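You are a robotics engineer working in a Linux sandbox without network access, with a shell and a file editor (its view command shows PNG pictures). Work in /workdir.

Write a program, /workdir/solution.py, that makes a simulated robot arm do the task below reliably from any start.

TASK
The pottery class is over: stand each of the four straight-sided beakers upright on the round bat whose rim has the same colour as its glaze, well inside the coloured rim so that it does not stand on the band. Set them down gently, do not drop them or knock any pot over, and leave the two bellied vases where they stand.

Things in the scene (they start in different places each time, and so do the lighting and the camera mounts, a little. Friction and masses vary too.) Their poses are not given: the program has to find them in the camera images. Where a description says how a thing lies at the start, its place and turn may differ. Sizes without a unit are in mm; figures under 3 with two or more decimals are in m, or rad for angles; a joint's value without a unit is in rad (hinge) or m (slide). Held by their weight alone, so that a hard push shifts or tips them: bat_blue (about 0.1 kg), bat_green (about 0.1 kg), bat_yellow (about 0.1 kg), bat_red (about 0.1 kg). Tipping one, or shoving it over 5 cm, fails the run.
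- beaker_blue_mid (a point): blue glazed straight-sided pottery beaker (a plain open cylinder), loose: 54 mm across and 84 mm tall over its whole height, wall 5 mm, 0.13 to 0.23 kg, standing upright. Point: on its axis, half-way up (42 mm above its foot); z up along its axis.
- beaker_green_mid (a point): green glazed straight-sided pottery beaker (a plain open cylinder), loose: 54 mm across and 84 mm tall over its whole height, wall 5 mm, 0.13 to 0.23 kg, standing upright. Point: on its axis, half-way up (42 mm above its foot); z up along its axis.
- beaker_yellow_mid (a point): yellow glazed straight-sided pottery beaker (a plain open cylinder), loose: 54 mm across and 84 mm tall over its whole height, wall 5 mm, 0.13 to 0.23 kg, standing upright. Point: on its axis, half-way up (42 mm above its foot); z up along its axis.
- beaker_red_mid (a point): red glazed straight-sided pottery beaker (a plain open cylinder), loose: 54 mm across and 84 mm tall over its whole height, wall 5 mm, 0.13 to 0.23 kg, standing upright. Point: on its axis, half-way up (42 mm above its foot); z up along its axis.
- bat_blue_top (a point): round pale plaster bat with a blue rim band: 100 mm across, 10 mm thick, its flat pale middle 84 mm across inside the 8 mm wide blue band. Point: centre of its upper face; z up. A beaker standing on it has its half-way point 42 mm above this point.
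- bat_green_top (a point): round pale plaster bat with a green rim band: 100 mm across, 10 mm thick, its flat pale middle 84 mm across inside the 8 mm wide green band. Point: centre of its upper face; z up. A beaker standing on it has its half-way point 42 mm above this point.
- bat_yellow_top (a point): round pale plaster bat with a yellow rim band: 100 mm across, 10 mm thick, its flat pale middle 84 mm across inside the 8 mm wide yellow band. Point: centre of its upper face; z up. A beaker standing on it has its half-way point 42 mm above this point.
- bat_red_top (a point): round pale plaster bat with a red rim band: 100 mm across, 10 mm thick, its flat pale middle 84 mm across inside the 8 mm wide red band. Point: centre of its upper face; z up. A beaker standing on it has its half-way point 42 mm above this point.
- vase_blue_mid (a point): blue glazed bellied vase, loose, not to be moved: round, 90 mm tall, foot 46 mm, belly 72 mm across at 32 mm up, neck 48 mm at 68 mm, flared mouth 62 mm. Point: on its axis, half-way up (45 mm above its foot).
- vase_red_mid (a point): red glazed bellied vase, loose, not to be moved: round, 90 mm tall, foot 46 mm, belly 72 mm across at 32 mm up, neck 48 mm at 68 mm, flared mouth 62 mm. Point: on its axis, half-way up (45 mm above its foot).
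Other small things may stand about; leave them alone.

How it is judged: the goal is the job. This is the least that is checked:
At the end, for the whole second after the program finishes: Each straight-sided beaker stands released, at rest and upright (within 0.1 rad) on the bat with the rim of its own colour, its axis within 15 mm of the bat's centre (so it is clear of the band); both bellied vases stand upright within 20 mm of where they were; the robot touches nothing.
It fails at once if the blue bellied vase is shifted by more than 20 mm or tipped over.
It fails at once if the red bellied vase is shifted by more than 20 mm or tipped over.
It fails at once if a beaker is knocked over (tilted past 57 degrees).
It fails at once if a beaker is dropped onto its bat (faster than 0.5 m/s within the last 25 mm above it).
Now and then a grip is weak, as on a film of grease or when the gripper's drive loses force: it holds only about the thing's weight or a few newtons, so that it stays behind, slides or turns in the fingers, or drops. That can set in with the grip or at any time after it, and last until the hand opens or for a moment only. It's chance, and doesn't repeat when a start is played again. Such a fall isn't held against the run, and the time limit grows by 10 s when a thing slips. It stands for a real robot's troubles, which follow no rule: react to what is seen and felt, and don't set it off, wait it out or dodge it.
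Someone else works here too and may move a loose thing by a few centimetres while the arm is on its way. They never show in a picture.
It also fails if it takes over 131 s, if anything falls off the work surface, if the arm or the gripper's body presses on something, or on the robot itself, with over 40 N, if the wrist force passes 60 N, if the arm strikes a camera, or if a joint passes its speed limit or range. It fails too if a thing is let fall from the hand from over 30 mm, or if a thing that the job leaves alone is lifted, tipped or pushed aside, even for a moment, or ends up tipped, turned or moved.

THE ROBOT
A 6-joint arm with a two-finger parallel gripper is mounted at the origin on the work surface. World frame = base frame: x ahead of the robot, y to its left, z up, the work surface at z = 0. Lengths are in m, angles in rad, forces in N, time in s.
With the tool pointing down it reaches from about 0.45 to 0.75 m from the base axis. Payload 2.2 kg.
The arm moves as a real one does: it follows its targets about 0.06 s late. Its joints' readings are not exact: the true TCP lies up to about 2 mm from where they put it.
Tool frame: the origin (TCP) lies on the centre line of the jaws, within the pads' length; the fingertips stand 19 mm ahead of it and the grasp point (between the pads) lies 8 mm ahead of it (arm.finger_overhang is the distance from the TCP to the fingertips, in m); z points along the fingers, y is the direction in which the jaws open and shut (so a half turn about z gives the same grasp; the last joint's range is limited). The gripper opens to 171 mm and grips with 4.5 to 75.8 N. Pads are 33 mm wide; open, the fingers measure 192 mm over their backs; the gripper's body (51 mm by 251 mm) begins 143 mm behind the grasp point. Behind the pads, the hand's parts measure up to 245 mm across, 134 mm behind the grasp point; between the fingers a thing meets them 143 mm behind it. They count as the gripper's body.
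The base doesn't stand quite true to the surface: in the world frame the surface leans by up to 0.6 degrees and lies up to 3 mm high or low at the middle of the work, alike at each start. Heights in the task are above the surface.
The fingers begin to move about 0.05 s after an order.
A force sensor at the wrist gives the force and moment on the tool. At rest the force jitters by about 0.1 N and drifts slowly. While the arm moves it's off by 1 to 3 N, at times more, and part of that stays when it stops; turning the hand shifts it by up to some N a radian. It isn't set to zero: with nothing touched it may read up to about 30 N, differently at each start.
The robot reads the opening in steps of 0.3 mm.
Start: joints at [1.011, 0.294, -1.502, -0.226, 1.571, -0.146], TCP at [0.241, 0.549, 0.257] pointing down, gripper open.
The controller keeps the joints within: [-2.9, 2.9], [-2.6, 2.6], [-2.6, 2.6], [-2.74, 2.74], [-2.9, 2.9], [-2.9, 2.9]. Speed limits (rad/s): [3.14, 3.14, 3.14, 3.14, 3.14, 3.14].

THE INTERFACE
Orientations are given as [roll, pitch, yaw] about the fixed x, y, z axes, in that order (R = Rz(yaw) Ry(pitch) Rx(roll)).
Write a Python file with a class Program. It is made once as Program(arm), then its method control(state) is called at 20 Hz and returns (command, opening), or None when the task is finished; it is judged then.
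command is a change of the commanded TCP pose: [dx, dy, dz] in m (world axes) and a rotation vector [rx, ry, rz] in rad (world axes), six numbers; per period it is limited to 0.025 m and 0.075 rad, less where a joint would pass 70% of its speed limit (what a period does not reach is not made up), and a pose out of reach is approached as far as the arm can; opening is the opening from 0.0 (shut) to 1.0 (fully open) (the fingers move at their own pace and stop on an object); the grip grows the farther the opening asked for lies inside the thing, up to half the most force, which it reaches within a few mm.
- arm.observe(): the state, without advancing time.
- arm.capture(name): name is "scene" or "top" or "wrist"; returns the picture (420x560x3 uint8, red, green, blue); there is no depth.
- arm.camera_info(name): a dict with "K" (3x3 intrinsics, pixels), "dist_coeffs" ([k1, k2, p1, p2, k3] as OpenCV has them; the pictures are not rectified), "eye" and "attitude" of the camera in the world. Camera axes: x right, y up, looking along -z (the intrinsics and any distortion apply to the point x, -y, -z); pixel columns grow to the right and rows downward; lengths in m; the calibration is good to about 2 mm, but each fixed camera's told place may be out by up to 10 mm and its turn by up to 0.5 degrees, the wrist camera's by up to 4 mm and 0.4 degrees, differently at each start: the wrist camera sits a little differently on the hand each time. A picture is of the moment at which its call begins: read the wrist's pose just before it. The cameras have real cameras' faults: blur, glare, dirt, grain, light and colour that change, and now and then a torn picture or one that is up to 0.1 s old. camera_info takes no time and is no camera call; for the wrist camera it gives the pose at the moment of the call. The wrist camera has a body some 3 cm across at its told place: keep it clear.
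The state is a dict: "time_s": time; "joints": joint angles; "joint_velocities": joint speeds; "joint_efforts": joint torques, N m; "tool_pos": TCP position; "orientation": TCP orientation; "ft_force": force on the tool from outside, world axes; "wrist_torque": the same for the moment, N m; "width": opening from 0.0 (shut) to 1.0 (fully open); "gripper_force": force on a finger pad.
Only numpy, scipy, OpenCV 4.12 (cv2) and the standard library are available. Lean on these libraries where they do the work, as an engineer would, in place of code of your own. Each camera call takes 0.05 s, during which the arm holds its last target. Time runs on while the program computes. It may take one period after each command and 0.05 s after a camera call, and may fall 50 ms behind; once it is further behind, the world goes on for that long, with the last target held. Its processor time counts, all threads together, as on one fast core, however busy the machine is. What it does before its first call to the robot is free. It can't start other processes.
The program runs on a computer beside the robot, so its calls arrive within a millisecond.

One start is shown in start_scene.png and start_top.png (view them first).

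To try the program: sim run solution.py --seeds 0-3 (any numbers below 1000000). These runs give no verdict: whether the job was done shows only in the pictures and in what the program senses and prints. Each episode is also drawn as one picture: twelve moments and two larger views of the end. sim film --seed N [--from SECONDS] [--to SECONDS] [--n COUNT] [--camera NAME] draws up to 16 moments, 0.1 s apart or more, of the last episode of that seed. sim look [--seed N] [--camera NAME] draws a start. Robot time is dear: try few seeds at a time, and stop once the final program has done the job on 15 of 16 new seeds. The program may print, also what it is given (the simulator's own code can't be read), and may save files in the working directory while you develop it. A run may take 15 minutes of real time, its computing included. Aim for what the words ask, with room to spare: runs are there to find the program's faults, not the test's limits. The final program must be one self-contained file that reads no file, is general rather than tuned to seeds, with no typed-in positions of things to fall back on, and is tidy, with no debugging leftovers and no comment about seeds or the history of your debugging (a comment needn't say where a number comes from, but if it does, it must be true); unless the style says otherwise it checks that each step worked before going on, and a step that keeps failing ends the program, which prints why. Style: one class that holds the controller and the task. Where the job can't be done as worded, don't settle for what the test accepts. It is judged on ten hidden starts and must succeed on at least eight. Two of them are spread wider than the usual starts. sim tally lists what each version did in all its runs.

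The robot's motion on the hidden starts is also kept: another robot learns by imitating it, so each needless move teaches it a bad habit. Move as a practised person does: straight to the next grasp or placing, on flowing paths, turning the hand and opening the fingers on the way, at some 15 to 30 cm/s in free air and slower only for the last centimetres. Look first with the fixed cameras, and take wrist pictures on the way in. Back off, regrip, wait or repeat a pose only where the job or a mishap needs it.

View /workdir/start_scene.png

View /workdir/start_top.png

```bash
cd /workdir; ls -la; sim --help; sim run --help; sim look --help; sim film --help; nproc; python3 -V
```

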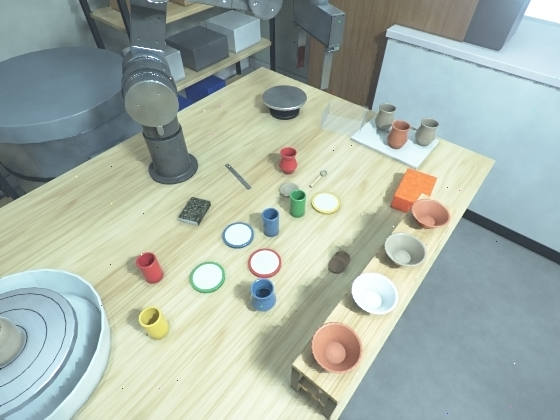

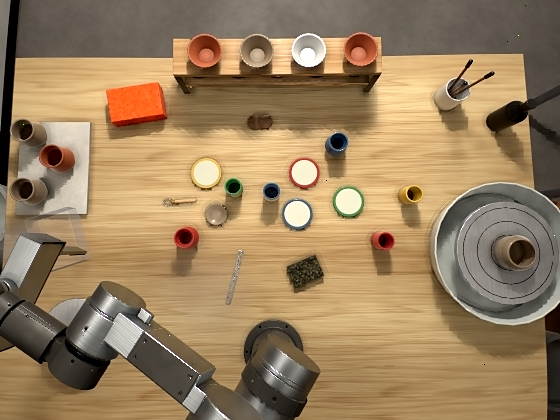

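```text
total 640
drwxr-xr-x  3 agent agent   4096 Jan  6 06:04 .
drwxr-xr-x 23 root  root    4096 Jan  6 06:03 ..
drwxr-xr-x  2 agent agent   4096 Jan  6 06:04 pics
-rw-r--r--  1 agent agent 328102 Jan  1  1970 start_scene.png
-rw-r--r--  1 agent agent 308483 Jan  1  1970 start_top.png
usage: sim [-h] {run,look,film,tally} ...

positional arguments:
  {run,look,film,tally}

options:
  -h, --help            show this help message and exit
usage: sim run [-h] [--seeds SEEDS] [--film] program

positional arguments:
  program

options:
  -h, --help     show this help message and exit
  --seeds SEEDS
  --film
usage: sim look [-h] [--seed SEED] [--camera CAMERA]

options:
  -h, --help       show this help message and exit
  --seed SEED
  --camera CAMERA
usage: sim film [-h] [--seed SEED] [--from START] [--to STOP] [--n N]
                [--camera CAMERA]

options:
  -h, --help       show this help message and exit
  --seed SEED
  --from START
  --to STOP
  --n N
  --camera CAMERA
4
Python 3.13.15
```

```bash
cd /workdir; cat > probe.py <<'E'
import numpy as np, cv2, pickle, time, os
class Program:
    def __init__(s, arm):
        s.arm=arm
        d={}
        for n in ("scene","top","wrist"):
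            d[n]=(arm.camera_info(n),arm.capture(n))
            print(n,d[n][0])
        d['state']=arm.observe(); print(d['state'], arm.finger_overhang, [a for a in dir(arm) if a[0]!='_'])
        os.makedirs('data',exist_ok=True)
        k=len(os.listdir('data'))
        pickle.dump(d,open('data/p%d.pkl'%k,'wb'))
    def control(s,st): return None
E
sim run probe.py --seeds 0-1; ls pics data; for i in 2 3 4; do sim look --seed $i --camera top; done; sim tally
```

```text
seed 0: ran (1.45 s)
  peaks (forces smoothed over 0.04 s; joint_speed as a share of its limit): {'wrist_N': 0.1, 'joint_speed': 0.0}
  printed:
    scene {'K': array([[337.68875,   0.     , 285.2575 ],
           [  0.     , 337.21625, 217.64625],
           [  0.     ,   0.     ,   1.     ]]), 'dist_coeffs': array([0., 0., 0., 0., 0.]), 'eye': array([ 0.92483724, -0.51912104,  0.88941826]), 'attitude': array([ 0.67779073, -0.00839187,  0.67166623])}
    top {'K': array([[426.3875,   0.    , 272.7625],
           [  0.    , 426.3875, 183.5125],
           [  0.    ,   0.    ,   1.    ]]), 'dist_coeffs': array([ 0.16, -0.22,  0.  ,  0.  ,  0.  ]), 'eye': array([ 0.35309122, -0.01045408,  1.37502056]), 'attitude': array([ 0.13607958,  0.00222416, -1.58096628])}
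    wrist {'K': array([[378.35 ,   0.   , 280.375],
           [  0.   , 378.175, 209.85 ],
           [  0.   ,   0.   ,   1.   ]]), 'dist_coeffs': array([-0.028 ,  0.0185,  0.    ,  0.    ,  0.    ]), 'eye': array([0.24772625, 0.62036465, 0.47524809]), 'attitude': array([-0.20161369,  0.00073121, -0.41427852])}
    {'time_s': 0.15, 'joints': array([ 1.01063695,  0.29431962, -1.50235655, -0.22031973,  1.57080986,
           -0.14630326]), 'joint_velocities': array([-0.00230958, -0.00036407, -0.00021143, -0.00028982, -0.00175871,
            0.00022187]), 'joint_efforts': array([ 3.33484612e-01, -4.67046157e+01,  3.03330327e+01, -6.31567985e+00,
            1.05080307e-02,  1.33517324e-02]), 'tool_pos': array([0.24042219, 0.54794086, 0.2562294 ]), 'orientation': array([-3.14076869,  0.00549875,  1.15694244]), 'ft_force': array([  4.00779839,   7.63858411, -12.59783013]), 'wrist_torque': array([ 0.17943953, -0.22630657, -0.08647649]), 'gripper_force': 0.0, 'width': 0.9998249912495626} 0.019 ['PlanningError', 'camera_info', 'capture', 'finger_overhang', 'observe']
seed 1: ran (1.45 s)
  peaks (forces smoothed over 0.04 s; joint_speed as a share of its limit): {'wrist_N': 0.1, 'joint_speed': 0.0}
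  printed:
    scene {'K': array([[337.68875,   0.     , 285.2575 ],
           [  0.     , 337.21625, 217.64625],
           [  0.     ,   0.     ,   1.     ]]), 'dist_coeffs': array([0., 0., 0., 0., 0.]), 'eye': array([ 0.92963859, -0.53923025,  0.84717842]), 'attitude': array([ 0.71492148, -0.01552795,  0.65499517])}
    top {'K': array([[426.3875,   0.    , 272.7625],
           [  0.    , 426.3875, 183.5125],
           [  0.    ,   0.    ,   1.    ]]), 'dist_coeffs': array([ 0.16, -0.22,  0.  ,  0.  ,  0.  ]), 'eye': array([0.33052093, 0.00157091, 1.39279492]), 'attitude': array([ 0.14402767,  0.01010405, -1.59061446])}
    wrist {'K': array([[378.35 ,   0.   , 280.375],
           [  0.   , 378.175, 209.85 ],
           [  0.   ,   0.   ,   1.   ]]), 'dist_coeffs': array([-0.028 ,  0.0185,  0.    ,  0.    ,  0.    ]), 'eye': array([0.24772606, 0.62036464, 0.47525012]), 'attitude': array([-0.20161369,  0.00073121, -0.41427852])}
    {'time_s': 0.15, 'joints': array([ 1.01057805,  0.29426471, -1.50234604, -0.22035007,  1.57082999,
           -0.14628081]), 'joint_velocities': array([-0.00204256, -0.00010099,  0.00043901, -0.00120801, -0.00171613,
            0.00030204]), 'joint_efforts': array([ 3.47932699e-01, -4.66834384e+01,  3.03540048e+01, -6.31015219e+00,
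            5.71219050e-03, -1.35257236e-02]), 'tool_pos': array([0.24045807, 0.54794377, 0.25627386]), 'orientation': array([-3.14076285,  0.0054011 ,  1.156861  ]), 'ft_force': array([ 1.01893717, -7.17406726, -3.1664328 ]), 'wrist_torque': array([-0.08078533,  0.02847187, -0.08545827]), 'gripper_force': 0.0, 'width': 0.9998249912495626} 0.019 ['PlanningError', 'camera_info', 'capture', 'finger_overhang', 'observe']
2 run
data:
p0.pkl
p1.pkl

pics:
picture: /workdir/pics/look_1.png
picture: /workdir/pics/look_2.png
picture: /workdir/pics/look_3.png
version 1, probe.py: 2 runs, on seeds 0-1; peak wrist force 0 N, highest fall 0 mm, largest shift of a thing to be left alone 0 mm
The program as it stands hasn't run.
```

```bash
cd /workdir; for i in 5 6 7; do sim look --seed $i --camera top; done;  for i in 2 3 4 5 6 7; do sim look --seed $i --camera scene; done; ls pics; python3 -c "
import cv2,numpy as np,pickle
ims=[cv2.imread('pics/look_%d.png'%i) for i in range(1,13)]
print(ims[0].shape)
cv2.imwrite('a.png',np.vstack([np.hstack(ims[0:3]),np.hstack(ims[3:6])]))
cv2.imwrite('b.png',np.vstack([np.hstack(ims[6:9]),np.hstack(ims[9:12])]))
r=[]
for k in (0,1):
  d=pickle.load(open('data/p%d.pkl'%k,'rb'));r.append(np.hstack([d[n][1][...,::-1] for n in ('scene','top','wrist')]))
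cv2.imwrite('c.png',np.vstack(r))
"
```

View /workdir/a.png

View /workdir/b.png

View /workdir/c.png

```text
picture: /workdir/pics/look_4.png
picture: /workdir/pics/look_5.png
picture: /workdir/pics/look_6.png
picture: /workdir/pics/look_7.png
picture: /workdir/pics/look_8.png
picture: /workdir/pics/look_9.png
picture: /workdir/pics/look_10.png
picture: /workdir/pics/look_11.png
picture: /workdir/pics/look_12.png
look_1.png
look_10.png
look_11.png
look_12.png
look_2.png
look_3.png
look_4.png
look_5.png
look_6.png
look_7.png
look_8.png
look_9.png
(420, 560, 3)
```

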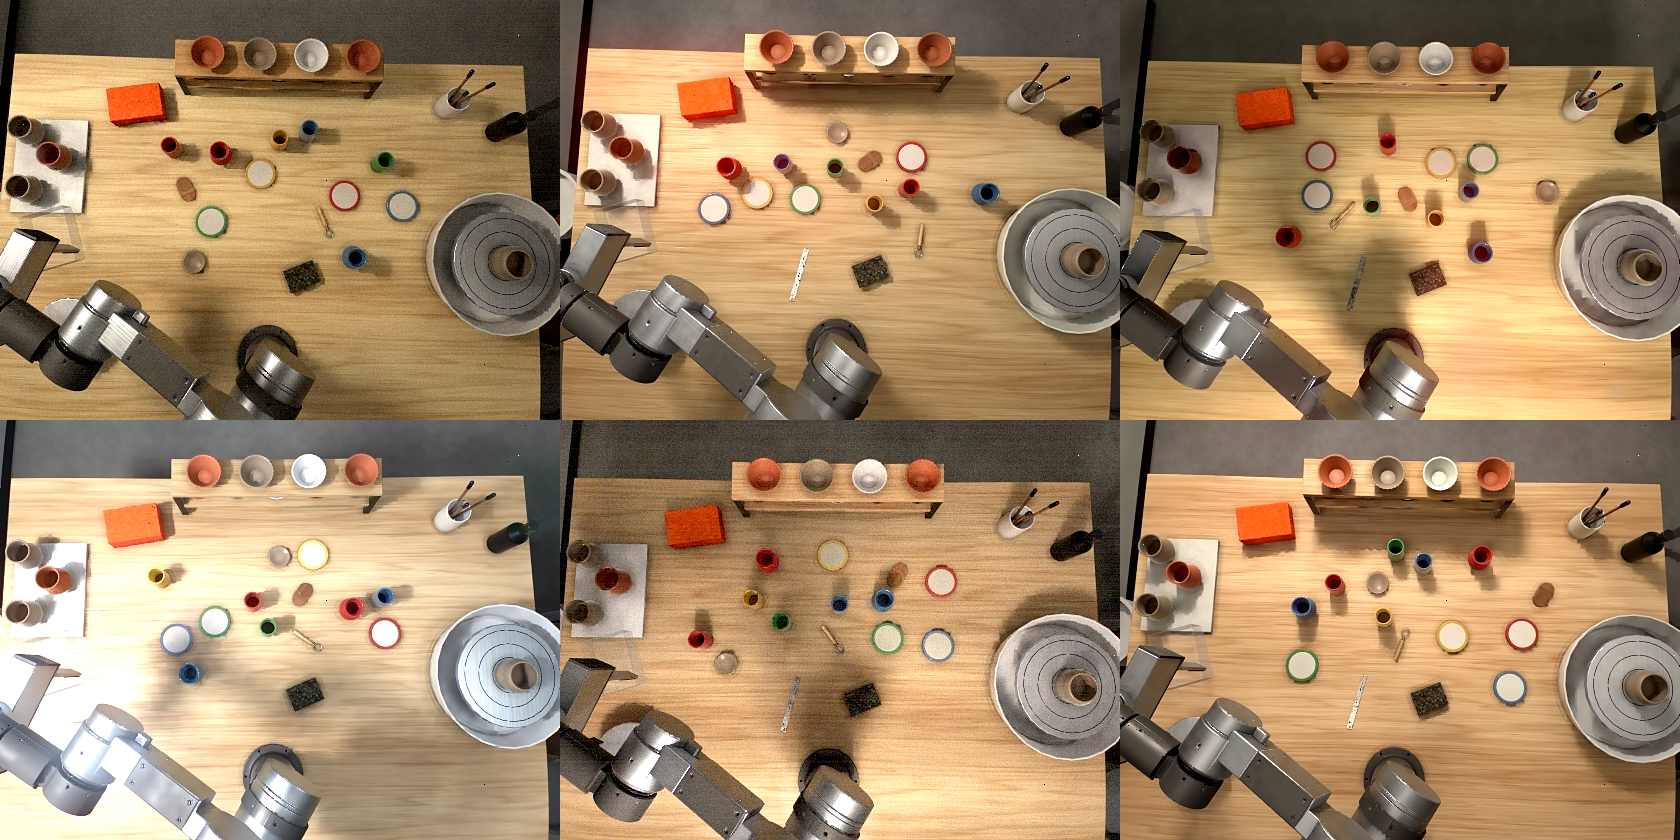

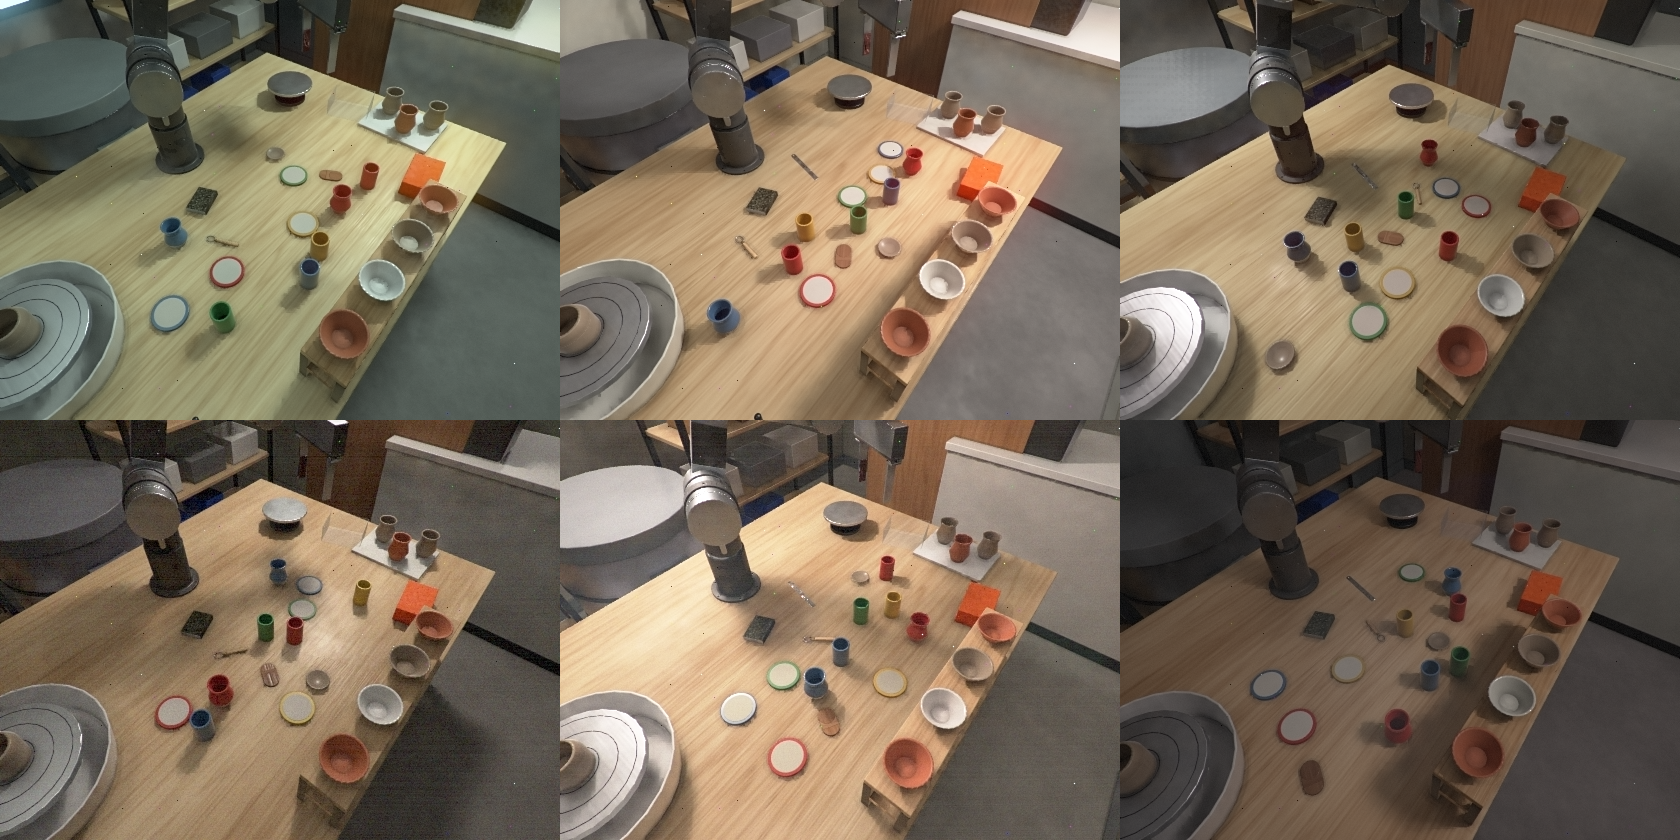

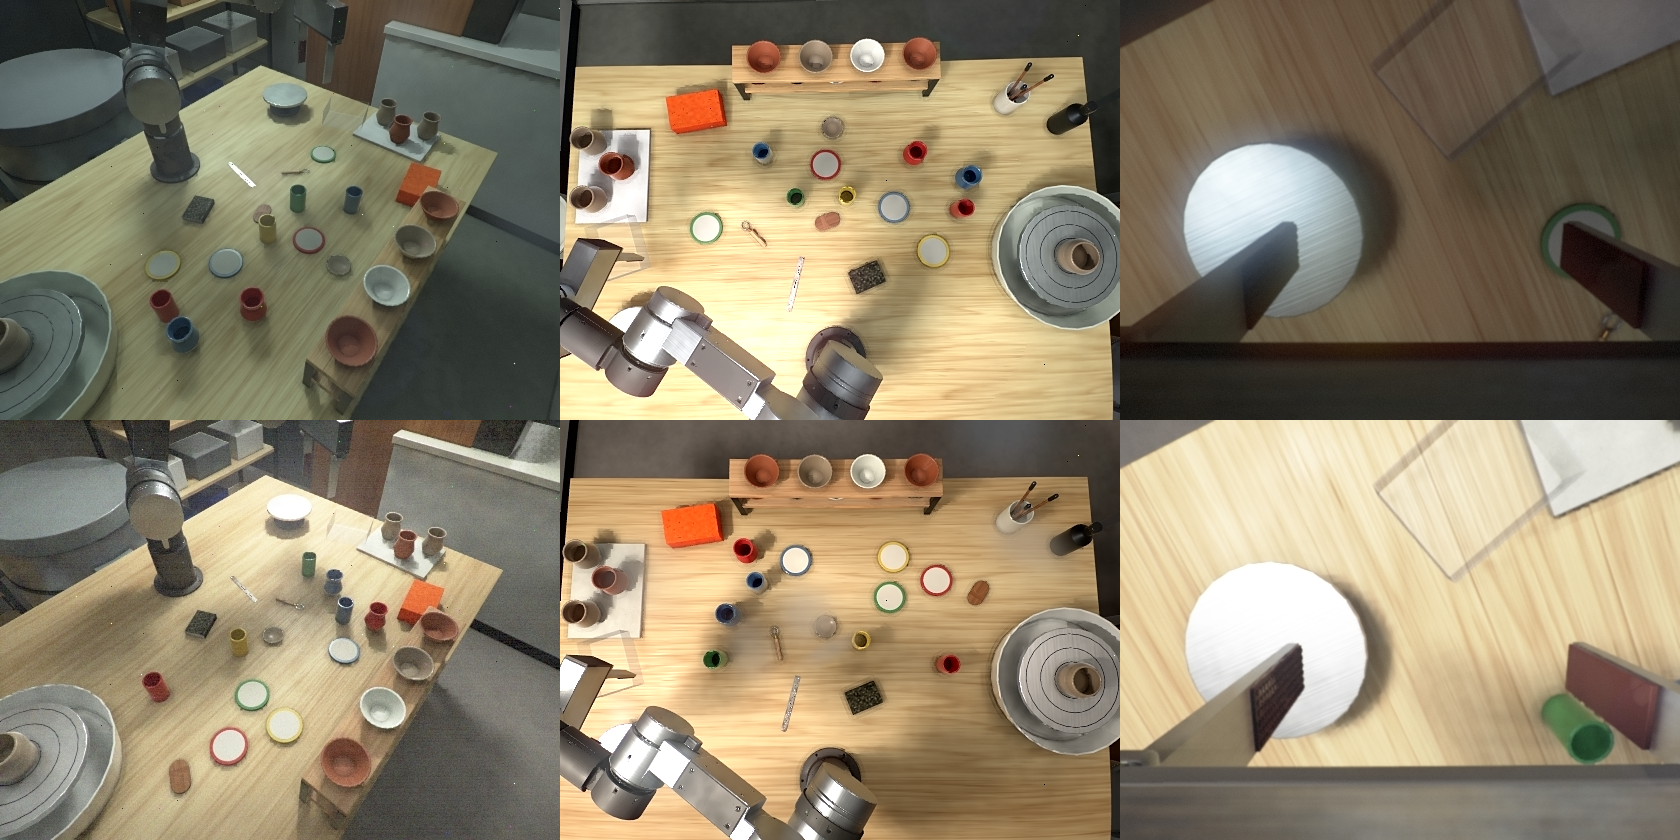

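```bash
cd /workdir; sed -i 's/^            print(n,d\[n\]\[0\])//; s/; print(d\[.state.*$//' probe.py; sim run probe.py --seeds 2-11 | grep -c ran; cat > g.py <<'E'
import numpy as np, cv2, pickle
from scipy.spatial.transform import Rotation as Ro
def load(k): return pickle.load(open('data/p%d.pkl'%k,'rb'))
def Rc(i): return Ro.from_euler('xyz',i['attitude']).as_matrix()@np.diag([1,-1,-1.])
def proj(i,P):
    R=Rc(i); return cv2.projectPoints((np.asarray(P,float).reshape(-1,3)-i['eye'])@R,np.zeros(3),np.zeros(3),i['K'],i['dist_coeffs'])[0][:,0]
def ray(i,uv):
    n=cv2.undistortPoints(np.array([[uv]],float),i['K'],i['dist_coeffs'])[0,0]; d=Rc(i)@np.r_[n,1]; return d/np.linalg.norm(d)
def tri(d,a,b):
    A=0;B=0
    for i,uv in ((d['top'][0],a),(d['scene'][0],b)):
        r=ray(i,uv);M=np.eye(3)-np.outer(r,r);A=A+M;B=B+M@i['eye']
    return np.linalg.solve(A,B)
def ortho(i,im,z=0,s=.002):
    xs=np.arange(.9,.1,-s);ys=np.arange(.7,-.7,-s)
    X,Y=np.meshgrid(xs,ys,indexing='ij');uv=proj(i,np.stack([X,Y,X*0+z],-1)).reshape(*X.shape,2).astype('f4')
    return cv2.remap(im,uv,None,cv2.INTER_LINEAR)
E
python3 -c "
from g import *
d=load(1)
print('bowls',tri(d,(361,51),(346,341)),tri(d,(308,51),(383,287)),tri(d,(202,51),(440,207)))
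print('shelf',tri(d,(380,71),(306,358)),tri(d,(378,39),(342,388)))
print('dish',tri(d,(266,206),(272,214)))
print('wheelpot',tri(d,(521,260),(5,325)))
print('box',tri(d,(131,104),(421,175)))
o=[]
for k in range(12):
    d=load(k);im=ortho(*d['top'])[...,::-1].copy()
    for r in (.45,.75): cv2.circle(im,(350,450),int(r/.002),(0,0,0),1)
    o.append(im[:330,70:630])
cv2.imwrite('a.png',np.vstack([np.hstack(o[i:i+3]) for i in range(0,12,3)]))
o=[]
for k in (0,3,4,7):
    d=load(k)
    o.append(np.hstack([cv2.resize(d['top'][1][110:280,130:440,::-1],None,fx=3,fy=3,interpolation=cv2.INTER_CUBIC),cv2.resize(d['scene'][1][130:385,120:420,::-1],None,fx=2,fy=2,interpolation=cv2.INTER_CUBIC)]))
cv2.imwrite('b.png',np.vstack(o))
"
```

View /workdir/a.png

View /workdir/b.png

```text
10
bowls [ 0.88244718 -0.26172533  0.21942088] [ 0.88345306 -0.11311393  0.22351979] [0.88770968 0.18503366 0.22369561]
shelf [ 0.83694345 -0.32458993  0.18137955] [ 0.9271512  -0.32370531  0.18458346]
dish [0.4626389  0.00998283 0.03720958]
wheelpot [ 0.30249524 -0.66954884  0.19008128]
box [0.77567273 0.41942319 0.09607201]
```

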